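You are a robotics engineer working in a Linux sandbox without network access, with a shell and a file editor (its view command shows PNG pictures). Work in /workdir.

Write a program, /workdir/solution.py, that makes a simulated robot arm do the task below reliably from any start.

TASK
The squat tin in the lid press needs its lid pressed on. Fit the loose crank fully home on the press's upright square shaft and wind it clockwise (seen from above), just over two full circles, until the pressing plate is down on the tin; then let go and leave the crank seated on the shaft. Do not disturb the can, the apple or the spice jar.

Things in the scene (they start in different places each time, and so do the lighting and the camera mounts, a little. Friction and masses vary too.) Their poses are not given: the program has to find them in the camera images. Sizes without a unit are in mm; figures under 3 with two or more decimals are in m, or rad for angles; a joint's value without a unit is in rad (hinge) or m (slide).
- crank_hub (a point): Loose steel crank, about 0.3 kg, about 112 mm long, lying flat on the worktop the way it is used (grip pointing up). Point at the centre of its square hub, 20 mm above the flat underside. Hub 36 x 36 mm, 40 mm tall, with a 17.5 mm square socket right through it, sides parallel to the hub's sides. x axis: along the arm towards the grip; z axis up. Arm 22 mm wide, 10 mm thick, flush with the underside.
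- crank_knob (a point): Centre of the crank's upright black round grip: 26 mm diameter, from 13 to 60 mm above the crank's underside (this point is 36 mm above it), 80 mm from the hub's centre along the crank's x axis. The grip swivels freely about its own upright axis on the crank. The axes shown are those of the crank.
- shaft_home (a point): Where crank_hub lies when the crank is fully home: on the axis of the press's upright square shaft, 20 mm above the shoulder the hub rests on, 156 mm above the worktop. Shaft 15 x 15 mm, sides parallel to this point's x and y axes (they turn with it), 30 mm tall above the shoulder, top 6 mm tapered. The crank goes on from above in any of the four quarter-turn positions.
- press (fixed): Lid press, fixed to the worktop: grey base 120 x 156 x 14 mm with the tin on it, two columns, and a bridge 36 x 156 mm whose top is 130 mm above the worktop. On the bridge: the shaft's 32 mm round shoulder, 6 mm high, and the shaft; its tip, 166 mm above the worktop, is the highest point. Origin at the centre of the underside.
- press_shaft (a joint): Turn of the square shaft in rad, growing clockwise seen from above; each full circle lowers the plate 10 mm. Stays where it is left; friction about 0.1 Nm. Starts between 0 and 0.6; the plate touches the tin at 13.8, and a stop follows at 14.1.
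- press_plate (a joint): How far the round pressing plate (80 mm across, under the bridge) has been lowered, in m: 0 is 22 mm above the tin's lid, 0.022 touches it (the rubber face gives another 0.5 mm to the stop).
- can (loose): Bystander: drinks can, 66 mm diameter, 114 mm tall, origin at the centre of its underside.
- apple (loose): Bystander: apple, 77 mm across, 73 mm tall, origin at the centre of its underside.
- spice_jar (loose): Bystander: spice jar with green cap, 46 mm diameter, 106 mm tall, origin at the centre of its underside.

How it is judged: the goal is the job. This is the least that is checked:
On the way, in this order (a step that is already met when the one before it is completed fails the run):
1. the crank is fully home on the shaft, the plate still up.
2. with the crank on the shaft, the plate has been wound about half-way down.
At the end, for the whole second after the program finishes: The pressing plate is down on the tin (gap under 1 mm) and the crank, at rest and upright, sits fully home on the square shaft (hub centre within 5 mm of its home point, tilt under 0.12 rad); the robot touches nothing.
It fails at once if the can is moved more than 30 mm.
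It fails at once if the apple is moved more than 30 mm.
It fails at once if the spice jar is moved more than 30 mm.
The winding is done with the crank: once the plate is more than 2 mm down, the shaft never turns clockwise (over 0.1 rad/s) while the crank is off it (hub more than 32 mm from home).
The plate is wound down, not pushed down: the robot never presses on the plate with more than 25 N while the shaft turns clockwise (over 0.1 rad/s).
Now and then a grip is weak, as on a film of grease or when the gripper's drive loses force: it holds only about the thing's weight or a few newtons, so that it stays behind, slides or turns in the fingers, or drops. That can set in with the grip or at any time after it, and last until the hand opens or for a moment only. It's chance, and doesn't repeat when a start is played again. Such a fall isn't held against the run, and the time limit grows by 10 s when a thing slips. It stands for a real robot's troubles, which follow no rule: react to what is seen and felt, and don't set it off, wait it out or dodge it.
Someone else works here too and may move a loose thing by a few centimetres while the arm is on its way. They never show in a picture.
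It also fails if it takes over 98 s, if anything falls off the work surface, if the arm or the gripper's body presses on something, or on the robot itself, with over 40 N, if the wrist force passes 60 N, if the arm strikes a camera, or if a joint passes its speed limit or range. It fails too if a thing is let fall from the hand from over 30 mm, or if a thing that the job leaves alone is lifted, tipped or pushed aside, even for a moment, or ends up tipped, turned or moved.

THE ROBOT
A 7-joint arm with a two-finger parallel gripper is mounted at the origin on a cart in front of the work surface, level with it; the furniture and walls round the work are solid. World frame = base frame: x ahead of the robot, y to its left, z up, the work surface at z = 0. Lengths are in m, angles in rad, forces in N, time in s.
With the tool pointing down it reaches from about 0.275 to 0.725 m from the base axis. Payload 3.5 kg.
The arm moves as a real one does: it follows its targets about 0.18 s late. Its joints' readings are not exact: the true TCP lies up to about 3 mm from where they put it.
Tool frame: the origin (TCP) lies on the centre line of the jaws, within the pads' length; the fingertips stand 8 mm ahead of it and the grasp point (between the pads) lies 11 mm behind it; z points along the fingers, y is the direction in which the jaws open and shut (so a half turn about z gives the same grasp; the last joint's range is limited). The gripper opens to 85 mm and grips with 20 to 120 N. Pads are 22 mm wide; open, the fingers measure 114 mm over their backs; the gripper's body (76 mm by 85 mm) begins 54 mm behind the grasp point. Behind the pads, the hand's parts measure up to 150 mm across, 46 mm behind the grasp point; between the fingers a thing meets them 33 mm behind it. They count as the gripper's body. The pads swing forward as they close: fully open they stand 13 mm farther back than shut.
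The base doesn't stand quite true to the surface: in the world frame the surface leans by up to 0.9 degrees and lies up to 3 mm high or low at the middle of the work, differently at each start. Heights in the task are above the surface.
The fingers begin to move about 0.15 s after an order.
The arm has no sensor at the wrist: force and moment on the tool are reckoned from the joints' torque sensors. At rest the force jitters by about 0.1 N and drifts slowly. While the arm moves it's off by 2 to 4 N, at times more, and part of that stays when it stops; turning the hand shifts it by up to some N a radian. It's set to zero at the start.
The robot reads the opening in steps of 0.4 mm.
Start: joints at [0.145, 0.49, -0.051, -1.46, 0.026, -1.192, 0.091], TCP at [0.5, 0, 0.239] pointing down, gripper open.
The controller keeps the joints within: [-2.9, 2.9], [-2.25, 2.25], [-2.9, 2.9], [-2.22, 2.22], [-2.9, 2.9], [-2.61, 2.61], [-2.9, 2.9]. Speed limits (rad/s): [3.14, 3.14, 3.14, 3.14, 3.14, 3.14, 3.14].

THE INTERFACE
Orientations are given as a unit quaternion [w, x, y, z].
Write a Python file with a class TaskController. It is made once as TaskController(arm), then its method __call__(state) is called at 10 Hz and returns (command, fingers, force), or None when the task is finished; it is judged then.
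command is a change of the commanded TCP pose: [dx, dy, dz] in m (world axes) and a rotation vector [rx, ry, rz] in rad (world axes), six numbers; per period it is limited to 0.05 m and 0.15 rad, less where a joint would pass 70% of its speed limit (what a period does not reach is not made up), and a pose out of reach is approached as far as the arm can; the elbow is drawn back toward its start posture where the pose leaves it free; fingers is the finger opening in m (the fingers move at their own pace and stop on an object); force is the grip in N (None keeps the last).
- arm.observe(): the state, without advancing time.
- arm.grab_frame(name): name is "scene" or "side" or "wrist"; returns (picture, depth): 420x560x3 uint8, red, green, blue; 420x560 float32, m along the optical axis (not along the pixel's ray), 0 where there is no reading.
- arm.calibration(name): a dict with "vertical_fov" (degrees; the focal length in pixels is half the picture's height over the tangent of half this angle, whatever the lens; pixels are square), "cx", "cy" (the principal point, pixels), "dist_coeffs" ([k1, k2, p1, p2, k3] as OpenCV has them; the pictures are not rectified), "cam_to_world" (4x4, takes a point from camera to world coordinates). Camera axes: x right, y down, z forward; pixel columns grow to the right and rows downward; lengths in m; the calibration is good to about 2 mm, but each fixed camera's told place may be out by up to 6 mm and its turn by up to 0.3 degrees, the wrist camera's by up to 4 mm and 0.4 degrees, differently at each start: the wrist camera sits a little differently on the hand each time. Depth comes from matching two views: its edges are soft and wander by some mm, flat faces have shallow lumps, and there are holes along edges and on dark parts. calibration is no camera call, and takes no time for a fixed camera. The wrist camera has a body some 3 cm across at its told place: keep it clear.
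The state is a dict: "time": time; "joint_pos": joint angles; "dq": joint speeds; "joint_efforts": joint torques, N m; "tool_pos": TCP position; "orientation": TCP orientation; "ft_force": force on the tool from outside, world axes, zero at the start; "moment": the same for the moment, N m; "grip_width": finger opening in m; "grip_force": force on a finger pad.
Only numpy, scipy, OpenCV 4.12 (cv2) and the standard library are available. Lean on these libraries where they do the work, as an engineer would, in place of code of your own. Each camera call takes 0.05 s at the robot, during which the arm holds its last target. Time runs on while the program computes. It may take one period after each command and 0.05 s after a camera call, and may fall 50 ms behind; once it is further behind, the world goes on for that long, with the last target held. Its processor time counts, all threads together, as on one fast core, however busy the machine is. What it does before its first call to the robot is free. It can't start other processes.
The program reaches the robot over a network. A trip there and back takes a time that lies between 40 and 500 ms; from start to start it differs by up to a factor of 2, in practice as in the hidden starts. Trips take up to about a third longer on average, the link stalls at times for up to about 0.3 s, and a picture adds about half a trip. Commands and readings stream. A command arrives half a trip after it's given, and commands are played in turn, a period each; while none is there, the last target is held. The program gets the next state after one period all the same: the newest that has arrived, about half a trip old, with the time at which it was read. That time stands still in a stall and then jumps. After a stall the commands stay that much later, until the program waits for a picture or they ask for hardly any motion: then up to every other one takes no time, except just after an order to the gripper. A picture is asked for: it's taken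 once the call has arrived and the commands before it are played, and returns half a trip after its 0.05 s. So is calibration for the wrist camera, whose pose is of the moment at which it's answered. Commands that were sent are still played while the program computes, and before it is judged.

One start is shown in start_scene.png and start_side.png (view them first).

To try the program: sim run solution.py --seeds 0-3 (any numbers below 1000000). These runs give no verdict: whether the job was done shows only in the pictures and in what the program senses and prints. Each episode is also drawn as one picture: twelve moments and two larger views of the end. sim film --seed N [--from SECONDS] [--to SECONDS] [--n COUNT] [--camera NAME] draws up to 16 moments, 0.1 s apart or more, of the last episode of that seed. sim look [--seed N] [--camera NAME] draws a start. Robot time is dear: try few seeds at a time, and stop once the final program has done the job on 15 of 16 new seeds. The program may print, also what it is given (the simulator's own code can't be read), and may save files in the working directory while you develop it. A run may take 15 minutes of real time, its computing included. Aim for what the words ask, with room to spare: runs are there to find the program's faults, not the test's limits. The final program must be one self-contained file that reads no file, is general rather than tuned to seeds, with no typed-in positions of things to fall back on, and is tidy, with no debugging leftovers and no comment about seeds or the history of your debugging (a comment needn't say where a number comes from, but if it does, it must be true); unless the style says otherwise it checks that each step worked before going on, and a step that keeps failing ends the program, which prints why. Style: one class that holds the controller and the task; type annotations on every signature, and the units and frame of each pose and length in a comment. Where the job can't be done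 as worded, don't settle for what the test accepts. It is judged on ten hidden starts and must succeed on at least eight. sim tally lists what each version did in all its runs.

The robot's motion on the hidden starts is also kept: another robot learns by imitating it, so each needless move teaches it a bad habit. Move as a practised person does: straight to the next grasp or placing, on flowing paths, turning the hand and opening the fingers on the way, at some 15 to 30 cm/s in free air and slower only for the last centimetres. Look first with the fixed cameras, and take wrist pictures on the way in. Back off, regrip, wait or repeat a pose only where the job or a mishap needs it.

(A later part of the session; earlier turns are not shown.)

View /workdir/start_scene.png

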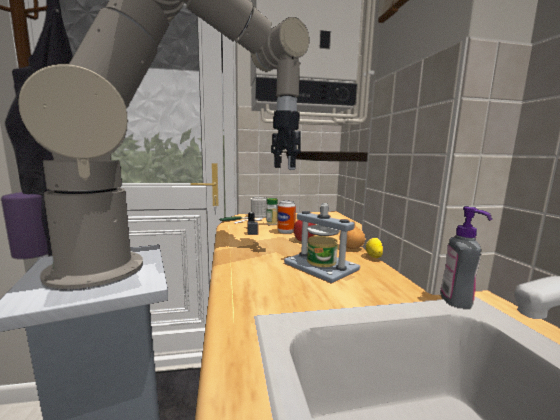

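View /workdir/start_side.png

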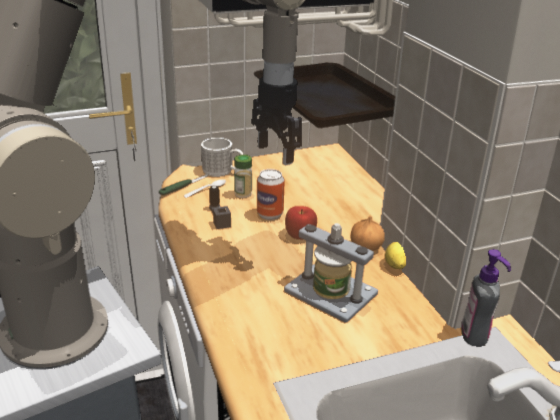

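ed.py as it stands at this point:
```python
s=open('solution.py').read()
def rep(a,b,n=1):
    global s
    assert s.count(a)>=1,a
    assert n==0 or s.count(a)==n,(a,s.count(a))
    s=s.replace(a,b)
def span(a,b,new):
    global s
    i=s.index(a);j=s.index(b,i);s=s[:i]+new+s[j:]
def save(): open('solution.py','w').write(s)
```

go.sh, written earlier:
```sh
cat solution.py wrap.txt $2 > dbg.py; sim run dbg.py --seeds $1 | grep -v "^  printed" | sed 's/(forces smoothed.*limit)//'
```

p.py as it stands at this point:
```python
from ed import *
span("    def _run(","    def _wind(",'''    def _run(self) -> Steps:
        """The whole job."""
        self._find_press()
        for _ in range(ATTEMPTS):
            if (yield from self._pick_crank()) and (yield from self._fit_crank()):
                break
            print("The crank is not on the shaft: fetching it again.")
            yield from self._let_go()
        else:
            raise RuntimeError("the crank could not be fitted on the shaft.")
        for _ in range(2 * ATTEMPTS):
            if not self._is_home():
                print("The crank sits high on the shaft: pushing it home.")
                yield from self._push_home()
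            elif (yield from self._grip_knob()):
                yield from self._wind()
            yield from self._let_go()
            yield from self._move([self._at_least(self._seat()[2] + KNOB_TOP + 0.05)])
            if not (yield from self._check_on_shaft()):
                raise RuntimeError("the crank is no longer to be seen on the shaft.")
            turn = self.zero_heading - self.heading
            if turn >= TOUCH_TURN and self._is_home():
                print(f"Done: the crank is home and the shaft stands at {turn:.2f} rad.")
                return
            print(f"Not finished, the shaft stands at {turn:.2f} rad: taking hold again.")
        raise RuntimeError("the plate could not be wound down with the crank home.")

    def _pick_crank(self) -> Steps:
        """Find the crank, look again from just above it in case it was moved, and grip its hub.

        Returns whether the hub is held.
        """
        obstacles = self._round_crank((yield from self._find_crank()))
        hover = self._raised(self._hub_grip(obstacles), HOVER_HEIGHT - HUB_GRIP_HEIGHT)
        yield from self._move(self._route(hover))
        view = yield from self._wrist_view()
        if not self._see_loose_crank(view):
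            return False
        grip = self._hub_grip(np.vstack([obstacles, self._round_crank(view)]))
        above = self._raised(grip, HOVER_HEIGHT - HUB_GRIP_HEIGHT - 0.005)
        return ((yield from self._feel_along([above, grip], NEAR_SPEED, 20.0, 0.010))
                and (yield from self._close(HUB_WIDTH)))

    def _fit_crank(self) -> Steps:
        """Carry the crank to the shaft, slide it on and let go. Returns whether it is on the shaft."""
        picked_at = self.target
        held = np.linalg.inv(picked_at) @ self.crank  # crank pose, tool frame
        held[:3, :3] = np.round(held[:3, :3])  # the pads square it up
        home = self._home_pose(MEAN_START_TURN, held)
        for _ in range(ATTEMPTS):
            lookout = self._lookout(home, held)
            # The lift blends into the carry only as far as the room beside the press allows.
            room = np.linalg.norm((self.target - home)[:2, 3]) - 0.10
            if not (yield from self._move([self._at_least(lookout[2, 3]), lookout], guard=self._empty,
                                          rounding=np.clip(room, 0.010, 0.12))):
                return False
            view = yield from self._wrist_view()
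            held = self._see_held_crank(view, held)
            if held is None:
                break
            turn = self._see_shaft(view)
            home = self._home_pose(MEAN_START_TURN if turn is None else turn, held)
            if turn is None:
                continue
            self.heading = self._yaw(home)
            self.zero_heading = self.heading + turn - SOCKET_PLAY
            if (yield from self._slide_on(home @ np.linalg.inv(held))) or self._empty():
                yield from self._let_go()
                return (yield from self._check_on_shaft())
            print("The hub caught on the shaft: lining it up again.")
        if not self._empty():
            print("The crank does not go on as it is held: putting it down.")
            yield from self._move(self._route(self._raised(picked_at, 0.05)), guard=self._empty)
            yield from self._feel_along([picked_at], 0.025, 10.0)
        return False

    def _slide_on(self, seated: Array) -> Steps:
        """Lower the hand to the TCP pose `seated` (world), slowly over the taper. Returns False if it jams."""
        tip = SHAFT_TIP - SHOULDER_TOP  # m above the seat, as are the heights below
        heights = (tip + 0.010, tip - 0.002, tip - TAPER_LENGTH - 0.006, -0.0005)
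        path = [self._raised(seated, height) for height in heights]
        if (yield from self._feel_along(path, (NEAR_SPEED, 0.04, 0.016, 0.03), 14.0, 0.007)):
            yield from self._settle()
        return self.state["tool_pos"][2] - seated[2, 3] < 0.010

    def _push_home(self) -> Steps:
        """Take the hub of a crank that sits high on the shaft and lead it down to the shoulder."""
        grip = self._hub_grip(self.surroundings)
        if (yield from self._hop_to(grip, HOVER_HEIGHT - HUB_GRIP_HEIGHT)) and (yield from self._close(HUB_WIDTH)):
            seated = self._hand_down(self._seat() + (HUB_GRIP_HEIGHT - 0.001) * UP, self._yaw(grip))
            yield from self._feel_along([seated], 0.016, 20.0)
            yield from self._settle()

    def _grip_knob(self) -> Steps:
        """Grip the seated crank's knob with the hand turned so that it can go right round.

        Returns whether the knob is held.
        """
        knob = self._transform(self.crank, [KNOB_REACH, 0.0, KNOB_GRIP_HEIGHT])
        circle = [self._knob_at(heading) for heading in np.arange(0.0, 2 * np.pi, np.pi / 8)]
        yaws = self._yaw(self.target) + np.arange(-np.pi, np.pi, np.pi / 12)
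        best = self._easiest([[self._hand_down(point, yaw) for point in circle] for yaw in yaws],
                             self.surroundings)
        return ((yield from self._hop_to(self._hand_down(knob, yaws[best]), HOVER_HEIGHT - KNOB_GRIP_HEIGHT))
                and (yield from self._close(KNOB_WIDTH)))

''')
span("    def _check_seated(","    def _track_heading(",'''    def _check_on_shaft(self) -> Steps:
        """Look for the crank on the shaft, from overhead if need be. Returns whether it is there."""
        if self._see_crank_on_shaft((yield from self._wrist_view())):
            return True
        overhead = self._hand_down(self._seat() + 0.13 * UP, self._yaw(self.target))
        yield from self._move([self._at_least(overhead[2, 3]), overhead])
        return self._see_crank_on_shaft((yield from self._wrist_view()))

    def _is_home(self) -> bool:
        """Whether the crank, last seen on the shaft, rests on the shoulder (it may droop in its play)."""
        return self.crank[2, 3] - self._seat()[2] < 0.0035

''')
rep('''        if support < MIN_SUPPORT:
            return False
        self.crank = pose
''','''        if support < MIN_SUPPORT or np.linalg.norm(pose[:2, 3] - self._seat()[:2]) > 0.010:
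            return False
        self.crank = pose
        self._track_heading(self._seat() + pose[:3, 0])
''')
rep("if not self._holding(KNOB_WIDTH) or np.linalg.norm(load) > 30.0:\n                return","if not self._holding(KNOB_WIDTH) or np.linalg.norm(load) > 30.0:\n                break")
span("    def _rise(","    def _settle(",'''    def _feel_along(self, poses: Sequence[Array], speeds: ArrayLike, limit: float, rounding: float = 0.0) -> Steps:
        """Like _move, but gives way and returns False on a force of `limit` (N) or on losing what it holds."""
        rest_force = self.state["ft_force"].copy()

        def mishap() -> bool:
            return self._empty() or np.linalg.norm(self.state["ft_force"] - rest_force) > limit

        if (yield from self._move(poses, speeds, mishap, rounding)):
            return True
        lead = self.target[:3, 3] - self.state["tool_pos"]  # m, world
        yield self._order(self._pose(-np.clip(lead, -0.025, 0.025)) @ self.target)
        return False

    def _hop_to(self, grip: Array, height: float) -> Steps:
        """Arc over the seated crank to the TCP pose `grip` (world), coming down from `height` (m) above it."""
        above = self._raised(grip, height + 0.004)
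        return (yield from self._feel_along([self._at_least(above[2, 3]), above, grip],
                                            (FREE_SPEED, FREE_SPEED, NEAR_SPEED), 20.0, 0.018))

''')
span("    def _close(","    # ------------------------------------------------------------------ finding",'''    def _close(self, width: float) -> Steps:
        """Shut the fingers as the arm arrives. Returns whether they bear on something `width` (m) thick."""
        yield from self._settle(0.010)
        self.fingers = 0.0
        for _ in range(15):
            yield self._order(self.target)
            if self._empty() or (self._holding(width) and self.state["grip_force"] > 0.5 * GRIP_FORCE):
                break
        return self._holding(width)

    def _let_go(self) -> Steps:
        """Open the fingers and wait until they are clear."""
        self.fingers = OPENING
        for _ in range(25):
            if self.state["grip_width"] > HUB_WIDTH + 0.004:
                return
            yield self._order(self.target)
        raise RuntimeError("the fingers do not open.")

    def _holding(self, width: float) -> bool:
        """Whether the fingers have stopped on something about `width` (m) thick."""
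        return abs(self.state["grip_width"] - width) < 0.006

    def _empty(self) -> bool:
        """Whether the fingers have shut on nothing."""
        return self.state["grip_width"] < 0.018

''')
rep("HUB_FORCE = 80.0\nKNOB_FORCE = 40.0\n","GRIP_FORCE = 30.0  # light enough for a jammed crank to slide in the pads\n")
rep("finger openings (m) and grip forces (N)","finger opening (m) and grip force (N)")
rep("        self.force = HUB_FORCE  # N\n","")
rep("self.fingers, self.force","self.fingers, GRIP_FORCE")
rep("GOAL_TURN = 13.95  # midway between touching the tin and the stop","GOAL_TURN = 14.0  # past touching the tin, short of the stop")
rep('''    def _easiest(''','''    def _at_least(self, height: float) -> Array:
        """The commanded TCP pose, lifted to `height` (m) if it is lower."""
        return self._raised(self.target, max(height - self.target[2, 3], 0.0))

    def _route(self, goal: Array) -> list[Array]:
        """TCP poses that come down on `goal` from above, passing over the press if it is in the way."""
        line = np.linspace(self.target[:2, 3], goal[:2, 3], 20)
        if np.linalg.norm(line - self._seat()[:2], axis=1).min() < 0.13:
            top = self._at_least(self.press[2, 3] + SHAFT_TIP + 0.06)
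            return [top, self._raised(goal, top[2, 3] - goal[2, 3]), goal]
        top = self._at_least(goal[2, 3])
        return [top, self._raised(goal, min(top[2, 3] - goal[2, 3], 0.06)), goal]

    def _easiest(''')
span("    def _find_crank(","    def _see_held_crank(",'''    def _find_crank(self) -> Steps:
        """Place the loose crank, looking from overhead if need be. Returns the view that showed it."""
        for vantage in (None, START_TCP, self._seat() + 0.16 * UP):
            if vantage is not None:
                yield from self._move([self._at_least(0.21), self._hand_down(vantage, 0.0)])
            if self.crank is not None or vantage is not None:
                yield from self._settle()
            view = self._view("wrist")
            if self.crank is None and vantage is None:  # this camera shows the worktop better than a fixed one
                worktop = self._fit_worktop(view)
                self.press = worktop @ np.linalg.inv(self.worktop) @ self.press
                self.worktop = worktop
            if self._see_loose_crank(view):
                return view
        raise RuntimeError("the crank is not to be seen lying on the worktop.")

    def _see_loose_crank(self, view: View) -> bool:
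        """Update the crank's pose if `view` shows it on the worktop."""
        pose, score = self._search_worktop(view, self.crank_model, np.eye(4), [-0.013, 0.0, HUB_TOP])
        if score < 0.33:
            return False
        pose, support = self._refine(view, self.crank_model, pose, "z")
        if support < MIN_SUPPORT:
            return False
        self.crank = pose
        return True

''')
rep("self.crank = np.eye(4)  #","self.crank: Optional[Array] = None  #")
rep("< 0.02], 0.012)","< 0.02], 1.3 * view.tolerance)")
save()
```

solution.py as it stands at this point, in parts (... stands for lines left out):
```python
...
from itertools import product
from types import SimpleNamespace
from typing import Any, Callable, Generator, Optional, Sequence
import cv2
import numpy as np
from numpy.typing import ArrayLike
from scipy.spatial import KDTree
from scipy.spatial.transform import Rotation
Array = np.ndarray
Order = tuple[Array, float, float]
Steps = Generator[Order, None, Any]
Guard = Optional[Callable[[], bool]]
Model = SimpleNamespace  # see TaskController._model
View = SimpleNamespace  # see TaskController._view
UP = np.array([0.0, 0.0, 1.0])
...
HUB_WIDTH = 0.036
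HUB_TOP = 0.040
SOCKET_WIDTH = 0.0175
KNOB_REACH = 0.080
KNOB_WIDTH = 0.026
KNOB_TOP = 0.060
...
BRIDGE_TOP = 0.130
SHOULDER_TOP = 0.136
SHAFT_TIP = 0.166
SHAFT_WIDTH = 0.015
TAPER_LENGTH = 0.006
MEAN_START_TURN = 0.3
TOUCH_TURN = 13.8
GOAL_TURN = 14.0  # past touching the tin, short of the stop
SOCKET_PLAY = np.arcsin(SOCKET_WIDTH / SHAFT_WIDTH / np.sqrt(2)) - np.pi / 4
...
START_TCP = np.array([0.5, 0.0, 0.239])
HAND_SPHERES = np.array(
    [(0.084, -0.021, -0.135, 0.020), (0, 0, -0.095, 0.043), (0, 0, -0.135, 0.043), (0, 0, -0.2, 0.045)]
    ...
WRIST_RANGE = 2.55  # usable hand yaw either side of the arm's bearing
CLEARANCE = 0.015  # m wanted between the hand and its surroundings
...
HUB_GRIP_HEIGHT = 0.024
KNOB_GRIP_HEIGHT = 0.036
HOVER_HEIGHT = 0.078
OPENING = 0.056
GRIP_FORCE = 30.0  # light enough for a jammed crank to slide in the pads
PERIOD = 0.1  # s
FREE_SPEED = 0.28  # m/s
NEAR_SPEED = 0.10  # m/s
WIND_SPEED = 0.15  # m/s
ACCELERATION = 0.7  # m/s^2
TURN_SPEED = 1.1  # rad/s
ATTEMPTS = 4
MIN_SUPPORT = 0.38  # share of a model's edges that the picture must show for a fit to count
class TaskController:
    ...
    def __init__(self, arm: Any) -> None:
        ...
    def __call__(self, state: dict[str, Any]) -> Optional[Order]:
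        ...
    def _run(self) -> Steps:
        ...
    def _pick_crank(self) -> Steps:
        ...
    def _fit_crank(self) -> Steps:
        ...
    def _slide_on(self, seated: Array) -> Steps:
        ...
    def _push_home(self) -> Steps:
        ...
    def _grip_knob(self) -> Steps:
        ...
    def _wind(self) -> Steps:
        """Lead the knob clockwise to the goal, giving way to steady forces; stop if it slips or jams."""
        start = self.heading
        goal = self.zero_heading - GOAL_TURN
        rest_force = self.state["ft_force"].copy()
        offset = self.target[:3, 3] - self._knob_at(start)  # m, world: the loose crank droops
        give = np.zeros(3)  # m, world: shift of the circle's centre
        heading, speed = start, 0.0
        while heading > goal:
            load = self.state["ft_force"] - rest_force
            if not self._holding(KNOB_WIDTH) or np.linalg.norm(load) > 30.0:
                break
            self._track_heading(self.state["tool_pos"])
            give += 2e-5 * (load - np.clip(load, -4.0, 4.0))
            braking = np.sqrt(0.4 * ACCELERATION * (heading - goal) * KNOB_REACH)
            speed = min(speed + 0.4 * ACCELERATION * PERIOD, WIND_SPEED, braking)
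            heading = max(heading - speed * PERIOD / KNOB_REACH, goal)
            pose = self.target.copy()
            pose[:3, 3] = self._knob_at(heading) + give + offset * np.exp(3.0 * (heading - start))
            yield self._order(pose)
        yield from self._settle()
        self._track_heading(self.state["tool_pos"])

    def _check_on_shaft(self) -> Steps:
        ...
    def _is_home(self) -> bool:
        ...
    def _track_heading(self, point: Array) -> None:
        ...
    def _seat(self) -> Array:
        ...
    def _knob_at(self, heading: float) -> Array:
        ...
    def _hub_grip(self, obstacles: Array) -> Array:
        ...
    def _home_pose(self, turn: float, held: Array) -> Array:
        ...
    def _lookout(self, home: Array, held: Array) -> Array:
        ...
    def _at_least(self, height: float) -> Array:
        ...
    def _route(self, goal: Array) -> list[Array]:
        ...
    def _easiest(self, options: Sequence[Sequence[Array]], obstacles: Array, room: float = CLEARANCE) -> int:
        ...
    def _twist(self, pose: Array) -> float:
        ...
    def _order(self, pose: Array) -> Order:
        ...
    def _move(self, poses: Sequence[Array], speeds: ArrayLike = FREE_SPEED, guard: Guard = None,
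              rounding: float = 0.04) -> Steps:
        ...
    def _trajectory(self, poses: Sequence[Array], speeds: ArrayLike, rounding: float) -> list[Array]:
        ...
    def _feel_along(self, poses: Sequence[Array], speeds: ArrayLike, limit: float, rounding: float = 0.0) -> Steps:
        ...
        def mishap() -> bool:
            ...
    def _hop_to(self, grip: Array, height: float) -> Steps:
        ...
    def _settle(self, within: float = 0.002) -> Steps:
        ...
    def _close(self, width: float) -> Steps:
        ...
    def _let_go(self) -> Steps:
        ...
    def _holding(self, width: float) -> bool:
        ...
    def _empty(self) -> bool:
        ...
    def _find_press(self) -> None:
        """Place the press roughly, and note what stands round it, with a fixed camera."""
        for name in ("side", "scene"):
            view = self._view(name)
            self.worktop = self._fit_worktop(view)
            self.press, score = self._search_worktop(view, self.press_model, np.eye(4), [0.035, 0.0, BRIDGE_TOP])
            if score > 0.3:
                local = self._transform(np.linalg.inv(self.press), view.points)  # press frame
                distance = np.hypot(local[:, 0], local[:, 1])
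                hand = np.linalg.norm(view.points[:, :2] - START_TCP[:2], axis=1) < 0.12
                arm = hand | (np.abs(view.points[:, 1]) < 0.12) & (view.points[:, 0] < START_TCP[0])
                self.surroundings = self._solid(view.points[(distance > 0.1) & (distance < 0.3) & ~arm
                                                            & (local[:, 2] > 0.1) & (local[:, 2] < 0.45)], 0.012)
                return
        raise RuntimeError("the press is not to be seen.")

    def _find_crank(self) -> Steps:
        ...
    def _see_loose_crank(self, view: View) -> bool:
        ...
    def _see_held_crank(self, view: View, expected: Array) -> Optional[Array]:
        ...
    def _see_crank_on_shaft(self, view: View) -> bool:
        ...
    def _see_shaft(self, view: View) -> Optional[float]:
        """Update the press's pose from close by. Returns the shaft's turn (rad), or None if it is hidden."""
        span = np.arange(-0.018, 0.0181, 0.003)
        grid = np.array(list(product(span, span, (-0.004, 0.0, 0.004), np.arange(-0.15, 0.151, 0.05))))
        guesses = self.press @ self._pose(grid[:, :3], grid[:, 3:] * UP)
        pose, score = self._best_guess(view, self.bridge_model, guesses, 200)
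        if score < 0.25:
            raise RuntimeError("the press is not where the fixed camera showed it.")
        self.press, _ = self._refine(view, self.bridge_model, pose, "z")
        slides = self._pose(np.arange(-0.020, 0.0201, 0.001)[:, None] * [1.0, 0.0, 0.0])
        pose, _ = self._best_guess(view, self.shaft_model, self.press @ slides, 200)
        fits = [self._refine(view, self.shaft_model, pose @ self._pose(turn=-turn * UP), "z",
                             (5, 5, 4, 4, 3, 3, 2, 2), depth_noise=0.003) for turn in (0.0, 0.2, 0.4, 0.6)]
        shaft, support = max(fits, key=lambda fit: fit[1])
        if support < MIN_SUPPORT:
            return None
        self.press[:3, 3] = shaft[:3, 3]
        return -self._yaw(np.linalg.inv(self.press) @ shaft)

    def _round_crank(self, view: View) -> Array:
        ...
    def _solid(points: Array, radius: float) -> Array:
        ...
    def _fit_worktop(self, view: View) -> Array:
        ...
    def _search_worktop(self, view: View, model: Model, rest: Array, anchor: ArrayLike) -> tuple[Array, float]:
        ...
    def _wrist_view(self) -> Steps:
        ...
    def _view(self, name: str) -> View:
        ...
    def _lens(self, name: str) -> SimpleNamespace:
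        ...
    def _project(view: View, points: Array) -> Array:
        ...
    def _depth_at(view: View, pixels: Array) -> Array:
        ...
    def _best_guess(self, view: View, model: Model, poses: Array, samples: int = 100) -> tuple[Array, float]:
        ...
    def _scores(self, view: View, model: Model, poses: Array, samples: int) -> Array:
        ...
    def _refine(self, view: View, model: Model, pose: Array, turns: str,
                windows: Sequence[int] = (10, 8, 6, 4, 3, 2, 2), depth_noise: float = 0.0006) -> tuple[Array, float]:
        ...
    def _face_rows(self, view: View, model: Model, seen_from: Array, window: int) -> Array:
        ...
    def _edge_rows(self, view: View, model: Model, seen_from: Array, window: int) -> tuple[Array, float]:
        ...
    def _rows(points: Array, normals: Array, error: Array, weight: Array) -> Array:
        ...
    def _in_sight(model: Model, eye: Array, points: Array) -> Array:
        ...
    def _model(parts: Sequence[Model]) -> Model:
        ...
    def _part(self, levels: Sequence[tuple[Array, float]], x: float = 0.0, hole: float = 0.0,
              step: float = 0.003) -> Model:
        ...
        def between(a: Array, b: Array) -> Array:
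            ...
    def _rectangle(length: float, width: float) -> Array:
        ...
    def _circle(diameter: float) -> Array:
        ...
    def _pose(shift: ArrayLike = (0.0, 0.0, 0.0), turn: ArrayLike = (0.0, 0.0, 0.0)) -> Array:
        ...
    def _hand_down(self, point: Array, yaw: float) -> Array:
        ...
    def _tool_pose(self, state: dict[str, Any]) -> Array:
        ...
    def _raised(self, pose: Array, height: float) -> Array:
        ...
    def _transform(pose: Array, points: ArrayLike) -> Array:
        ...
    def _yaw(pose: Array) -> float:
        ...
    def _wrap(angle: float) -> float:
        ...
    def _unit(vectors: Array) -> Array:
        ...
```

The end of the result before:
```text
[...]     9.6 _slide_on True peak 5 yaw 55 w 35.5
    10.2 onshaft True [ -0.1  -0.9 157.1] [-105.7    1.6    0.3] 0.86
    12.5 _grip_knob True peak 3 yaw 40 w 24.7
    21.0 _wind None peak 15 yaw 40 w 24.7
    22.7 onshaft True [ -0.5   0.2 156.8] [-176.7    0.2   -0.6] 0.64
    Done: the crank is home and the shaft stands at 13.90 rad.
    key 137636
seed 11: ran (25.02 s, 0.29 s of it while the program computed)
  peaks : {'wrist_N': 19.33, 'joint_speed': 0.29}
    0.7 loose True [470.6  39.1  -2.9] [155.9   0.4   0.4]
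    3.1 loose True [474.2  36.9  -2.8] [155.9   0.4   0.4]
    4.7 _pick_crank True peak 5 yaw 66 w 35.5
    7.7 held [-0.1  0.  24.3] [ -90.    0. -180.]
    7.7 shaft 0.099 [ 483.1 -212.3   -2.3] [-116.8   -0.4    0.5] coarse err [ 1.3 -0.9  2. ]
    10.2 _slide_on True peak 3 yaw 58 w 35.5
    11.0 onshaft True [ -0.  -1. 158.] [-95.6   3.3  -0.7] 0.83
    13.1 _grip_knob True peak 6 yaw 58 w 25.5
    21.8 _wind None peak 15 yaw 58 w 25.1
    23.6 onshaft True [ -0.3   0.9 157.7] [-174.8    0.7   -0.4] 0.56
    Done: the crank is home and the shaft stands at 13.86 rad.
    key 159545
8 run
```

```bash
cd /workdir; cat > p.py <<'E'
from ed import *
rep("GOAL_TURN = 14.0  # past touching the tin, short of the stop","GOAL_TURN = 14.04  # for the hand: past touching the tin, short of the stop")
rep("span = np.arange(-0.018, 0.0181, 0.003)","span = np.arange(-0.028, 0.0281, 0.004)")
rep("np.clip(load, -4.0, 4.0))","np.clip(load, -4.0, [4.0, 4.0, 10.0]))")
rep('''        offset = self.target[:3, 3] - self._knob_at(start)  # m, world: the loose crank droops
        give = np.zeros(3)  # m, world: shift of the circle's centre
''','''        give = -0.001 * UP  # m, world: shift of the circle's centre, a little low to keep the hub down
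        offset = self.target[:3, 3] - self._knob_at(start) - give  # m, world: the loose crank droops
''')
rep("if score > 0.3:","if score > 0.4:")
save()
E
python3 p.py
cat > inj.txt <<'E'
_c=TaskController.__call__
def _cc(s,st):
    r=_c(s,st)
    if r is None: return r
    z=s.target[2,3];d=np.linalg.norm(s.target[:2,3]-s.press[:2,3])
    if s.ph=='_wind': s.nw=getattr(s,'nw',0)+1
    go={'stay':z>.032 and st['grip_force']>10,'drop':z>.17,'drop2':d<.14,'drop3':z>.11,'knob':getattr(s,'nw',0)>25,'slide':s.ph=='_slide_on' and z-s.press[2,3]<.184}.get(MODE,False)
    if go and r[1]==0 and not hasattr(s,'n'): s.n=6 if MODE in('stay','knob') else 3
    if getattr(s,'n',0)>0: s.n-=1;return r[0],.044 if MODE!='knob' else .032,r[2]
    return r
TaskController.__call__=_cc
_ss=TaskController._see_shaft
def _s2(s,v):
    r=_ss(s,v)
    if not hasattr(s,'once'):
        s.once=1
        if MODE=='miss': s.press[0,3]+=.008
        if MODE=='yaw': r+=.35
    return r
TaskController._see_shaft=_s2
E
i=12; for m in stay drop knob slide miss yaw; do (echo "MODE='$m'"; cat inj.txt) > i2.txt; echo == $m; bash go.sh $i i2.txt | grep -v "1 run"; i=$((i+1)); done
```

```text
== stay
seed 12: ran (29.62 s, 0.38 s of it while the program computed)
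  peaks : {'wrist_N': 21.16, 'joint_speed': 0.22}
    0.6 loose True [433.4 132.2   3.8] [151.4   0.5  -0.1]
    3.1 loose True [432.5 131.8   3.4] [151.1   0.5  -0.1]
    4.5 _pick_crank True peak 3 yaw 61 w 35.5
    The crank is not on the shaft: fetching it again.
    6.5 loose True [427.4 132.8   3.4] [151.2   0.5  -0.1]
    8.3 loose True [428.4 130.9   3.3] [151.    0.5  -0.1]
    9.7 _pick_crank True peak 5 yaw 61 w 35.5
    12.4 held [ 1.4  0.  24.2] [ -90.    0. -180.]
    12.4 shaft 0.171 [ 492.  -153.9    5.5] [71.7  0.  -0.5] coarse err [-5.5 -4.8 -0.3]
    15.0 _slide_on True peak 4 yaw 62 w 35.5
    15.8 onshaft True [  0.2   1.9 157.9] [79.2  5.2  1.2] 0.76
    17.9 _grip_knob True peak 4 yaw 62 w 25.5
    26.4 _wind None peak 15 yaw 62 w 24.7
    28.2 onshaft True [  0.3   0.6 157.2] [2.9 1.4 0.5] 0.57
    Done: the crank is home and the shaft stands at 13.90 rad.
    key 145235
seed 12 drawn, picture: /workdir/pics/film_48_12.png
== drop
seed 13: ran (11.96 s, 0.05 s of it while the program computed)
  peaks : {'wrist_N': 8.93, 'joint_speed': 0.38}; upsets: ['crank was moved 32 mm at 1.3 s']
    0.5 loose True [475.4 120.4   2.5] [152.6  -0.3   0.1]
    2.8 loose True [460.4  94.2   3.5] [152.6  -0.3   0.1]
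    4.5 _pick_crank True peak 6 yaw 63 w 35.5
    The crank is not on the shaft: fetching it again.
    7.0 loose False [460.4  94.2   3.5] [152.6  -0.3   0.1]
    8.9 loose False [460.4  94.2   3.5] [152.6  -0.3   0.1]
    10.6 loose False [460.4  94.2   3.5] [152.6  -0.3   0.1]
    Stopped: the crank is not to be seen lying on the worktop.
    key 126278
seed 13 drawn, picture: /workdir/pics/film_49_13.png
== knob
seed 14: ran (24.93 s, 0.36 s of it while the program computed)
  peaks : {'wrist_N': 29.53, 'joint_speed': 0.21}
    0.6 loose True [448.9 145.4   0.1] [111.6   0.2  -0.4]
    2.7 loose True [451.1 143.    0.1] [111.6   0.2  -0.4]
    4.1 _pick_crank True peak 3 yaw 22 w 35.5
    7.1 held [ 0.1  0.  27.7] [ -90.     0.  -179.3]
    7.1 shaft 0.364 [ 519.1 -225.8    3. ] [-69.2  -0.2   0.4] coarse err [-0.9 -4.  -1.9]
    9.6 _slide_on True peak 4 yaw -0 w 35.1
    10.4 onshaft True [ -1.4   0.4 157.9] [158.8   5.   -0. ] 0.83
    12.7 _grip_knob True peak 4 yaw 30 w 25.5
    21.5 _wind None peak 28 yaw 30 w 24.7
    23.5 onshaft True [  0.4   0.5 156.8] [93.9  1.1  0.1] 0.54
    Done: the crank is home and the shaft stands at 13.88 rad.
    key 132830
seed 14 drawn, picture: /workdir/pics/film_50_14.png
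== slide
seed 15: ran (23.37 s, 0.42 s of it while the program computed)
  peaks : {'wrist_N': 41.33, 'joint_speed': 0.28}
    0.5 loose True [427.1 142.1   4.9] [110.8  -0.9  -0.1]
    2.3 loose True [426.4 141.2   2.8] [110.9  -0.9  -0.1]
    3.7 _pick_crank True peak 8 yaw 21 w 35.5
    6.6 held [ 2.3  0.  24.1] [ -90.     0.  -179.9]
    6.6 shaft 0.323 [ 512.9 -170.4   -0.6] [-115.9    0.7   -0.6] coarse err [ -5.4 -12.1   0.7]
    8.6 _slide_on False peak 25 yaw 46 w 9.6
    9.8 onshaft True [ -0.8  -1.  158.3] [-108.6    6.5    0.3] 0.86
    11.8 _grip_knob True peak 3 yaw 46 w 25.5
    20.3 _wind None peak 14 yaw 46 w 24.7
    22.0 onshaft True [ -0.7   0.2 157.8] [-176.5    1.1    0.2] 0.57
    Done: the crank is home and the shaft stands at 13.89 rad.
    key 129820
seed 15 drawn, picture: /workdir/pics/film_51_15.png
== miss
seed 16: ran (27.81 s, 0.52 s of it while the program computed)
  peaks : {'wrist_N': 29.39, 'joint_speed': 0.36}; upsets: ['crank was moved 20 mm at 1.3 s']
    0.6 loose True [417.7 161.5   6.2] [73.4  0.5  0.2]
    2.7 loose True [438.3 157.6   5.5] [73.   0.5  0.1]
    4.3 _pick_crank True peak 5 yaw -17 w 35.5
    7.4 held [ 0.8  0.  24.2] [-90.    0.  179.8]
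    7.4 shaft 0.386 [ 505.3 -217.2    7.1] [-98.5  -0.4  -0.2] coarse err [ -4.7 -18.1   1.6]
    9.0 _slide_on False peak 16 yaw -31 w 35.5
    The hub caught on the shaft: lining it up again.
    10.4 held [-3.3  0.  22.6] [ -90.    0. -174.]
    10.4 shaft 0.387 [ 505.  -216.3    7.9] [-98.5  -0.4  -0.2] coarse err [ 8.2 -0.9 -0.8]
    12.8 _slide_on True peak 5 yaw -31 w 35.5
    13.6 onshaft True [ -0.5  -0.2 156.4] [157.9   2.6  -0.5] 0.73
    16.2 _grip_knob True peak 6 yaw -76 w 24.7
    24.7 _wind None peak 13 yaw -76 w 24.7
    26.4 onshaft True [  0.2   1.3 157.3] [95.6  0.8 -0.6] 0.65
    Done: the crank is home and the shaft stands at 13.86 rad.
    key 124715
seed 16 drawn, picture: /workdir/pics/film_52_16.png
== yaw
seed 17: ran (29.14 s, 0.48 s of it while the program computed)
  peaks : {'wrist_N': 18.43, 'joint_speed': 0.26}
    0.7 loose True [444.4  94.8   5.2] [136.4  -0.3  -0.5]
    2.9 loose True [443.9  96.5   5.4] [136.5  -0.3  -0.5]
    4.5 _pick_crank True peak 4 yaw 47 w 35.5
    7.8 held [-0.4  0.  24.1] [-90.    0.  179.4]
    7.8 shaft 0.082 [ 522.4 -247.7    1.5] [-97.5   0.6   0.1] coarse err [-11.6 -22.    0.2]
    9.9 _slide_on False peak 16 yaw 58 w 35.5
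    The hub caught on the shaft: lining it up again.
    11.3 held [-0.4  0.  24.2] [-90.    0.  179.2]
    11.3 shaft 0.17 [ 522.3 -248.2    1.5] [-97.5   0.6   0.1] coarse err [ 0.1  0.5 -0. ]
    13.7 _slide_on True peak 4 yaw 73 w 35.5
    14.6 onshaft True [ -0.1  -2.1 157.7] [-99.8   5.8  -0.9] 0.77
    17.1 _grip_knob True peak 4 yaw 43 w 25.5
    25.8 _wind None peak 15 yaw 43 w 24.7
    27.8 onshaft True [  0.    1.1 157. ] [-176.9    0.9   -0.4] 0.56
    Done: the crank is home and the shaft stands at 13.90 rad.
    key 152820
seed 17 drawn, picture: /workdir/pics/film_53_17.png
```

```bash
cd /workdir; i=18; for m in drop drop2 drop3; do (echo "MODE='$m'"; cat inj.txt) > i2.txt; echo == $m; bash go.sh $i-$((i+1)) i2.txt | grep -E "seed|Stop|Done|key|loose"; i=$((i+2)); done
python3 - <<'E'
import cv2,glob,numpy as np,os
r=[cv2.resize(cv2.imread(max(glob.glob(f'pics/film_*_{s}.png'),key=os.path.getmtime))[675:],None,fx=.75,fy=.75) for s in (13,18,19,20,21,22,23,23)]
cv2.imwrite('a.png',np.hstack([np.vstack(r[:4]),np.vstack(r[4:])]))
E
```

View /workdir/a.png

```text
== drop
seed 18: ran (11.27 s, 0.07 s of it while the program computed)
    0.5 loose True [450.8 126.5   7.9] [112.3   0.1  -0.7]
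    2.6 loose True [482.6 142.2   7.3] [112.4   0.1  -0.7]
    6.6 loose False [482.6 142.2   7.3] [112.4   0.1  -0.7]
    8.2 loose False [482.6 142.2   7.3] [112.4   0.1  -0.7]
    9.9 loose False [482.6 142.2   7.3] [112.4   0.1  -0.7]
    Stopped: the crank is not to be seen lying on the worktop.
    key 165304
seed 19: ran (30.77 s, 0.51 s of it while the program computed)
    0.6 loose True [461.5 150.5   1.4] [97.2 -0.4 -0.8]
    2.7 loose True [461.  148.6   1.4] [97.5 -0.4 -0.8]
    6.4 loose True [461.  138.    2.2] [101.2  -0.3  -0.8]
    8.8 loose True [461.3 137.3   1.6] [101.5  -0.3  -0.8]
    Done: the crank is home and the shaft stands at 13.91 rad.
    key 159167
seed 18 drawn, picture: /workdir/pics/film_55_18.png
seed 19 drawn, picture: /workdir/pics/film_55_19.png
== drop2
seed 20: ran (14.55 s, 0.17 s of it while the program computed)
    0.7 loose True [421.7  45.9   3.4] [133.    0.4   0.1]
    2.9 loose True [402.6  60.9   2.8] [132.7   0.4   0. ]
    8.7 loose False [402.6  60.9   2.8] [132.7   0.4   0. ]
    11.1 loose False [402.6  60.9   2.8] [132.7   0.4   0. ]
    13.2 loose False [402.6  60.9   2.8] [132.7   0.4   0. ]
    Stopped: the crank is not to be seen lying on the worktop.
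    key 149154
seed 21: ran (30.72 s, 0.47 s of it while the program computed)
    0.4 loose True [477.8  93.3   2.4] [156.7  -0.5   0.8]
    2.8 loose True [478.6  94.6   3.3] [156.8  -0.5   0.8]
    7.2 loose True [465.3 -68.5   4.1] [150.2  -0.4   0.8]
    9.5 loose True [465.3 -69.2   4.6] [150.1  -0.4   0.8]
    Done: the crank is home and the shaft stands at 13.84 rad.
    key 131417
seed 20 drawn, picture: /workdir/pics/film_57_20.png
seed 21 drawn, picture: /workdir/pics/film_57_21.png
== drop3
seed 22: ran (31.9 s, 0.56 s of it while the program computed)
    0.7 loose True [476.1 158.9  -3.9] [74.7  0.3  0.1]
    2.8 loose True [477.2 156.9  -2.9] [73.9  0.3  0.1]
    7.2 loose True [470.1 154.3  -3.9] [71.9  0.3  0.1]
    9.5 loose True [471.6 152.3  -2.9] [71.1  0.3  0.1]
    Done: the crank is home and the shaft stands at 13.90 rad.
    key 149111
seed 23: ran (31.74 s, 0.5 s of it while the program computed)
    0.7 loose True [467.9  60.2   6.5] [134.8   0.4   0.3]
    2.7 loose True [491.3  76.1   6.6] [134.5   0.4   0.3]
    6.9 loose True [498.5  74.8   5.9] [136.8   0.4   0.3]
    9.6 loose True [499.3  73.9   6.8] [137.    0.4   0.3]
    Done: the crank is home and the shaft stands at 13.89 rad.
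    key 151546
seed 22 drawn, picture: /workdir/pics/film_59_22.png
seed 23 drawn, picture: /workdir/pics/film_59_23.png
```

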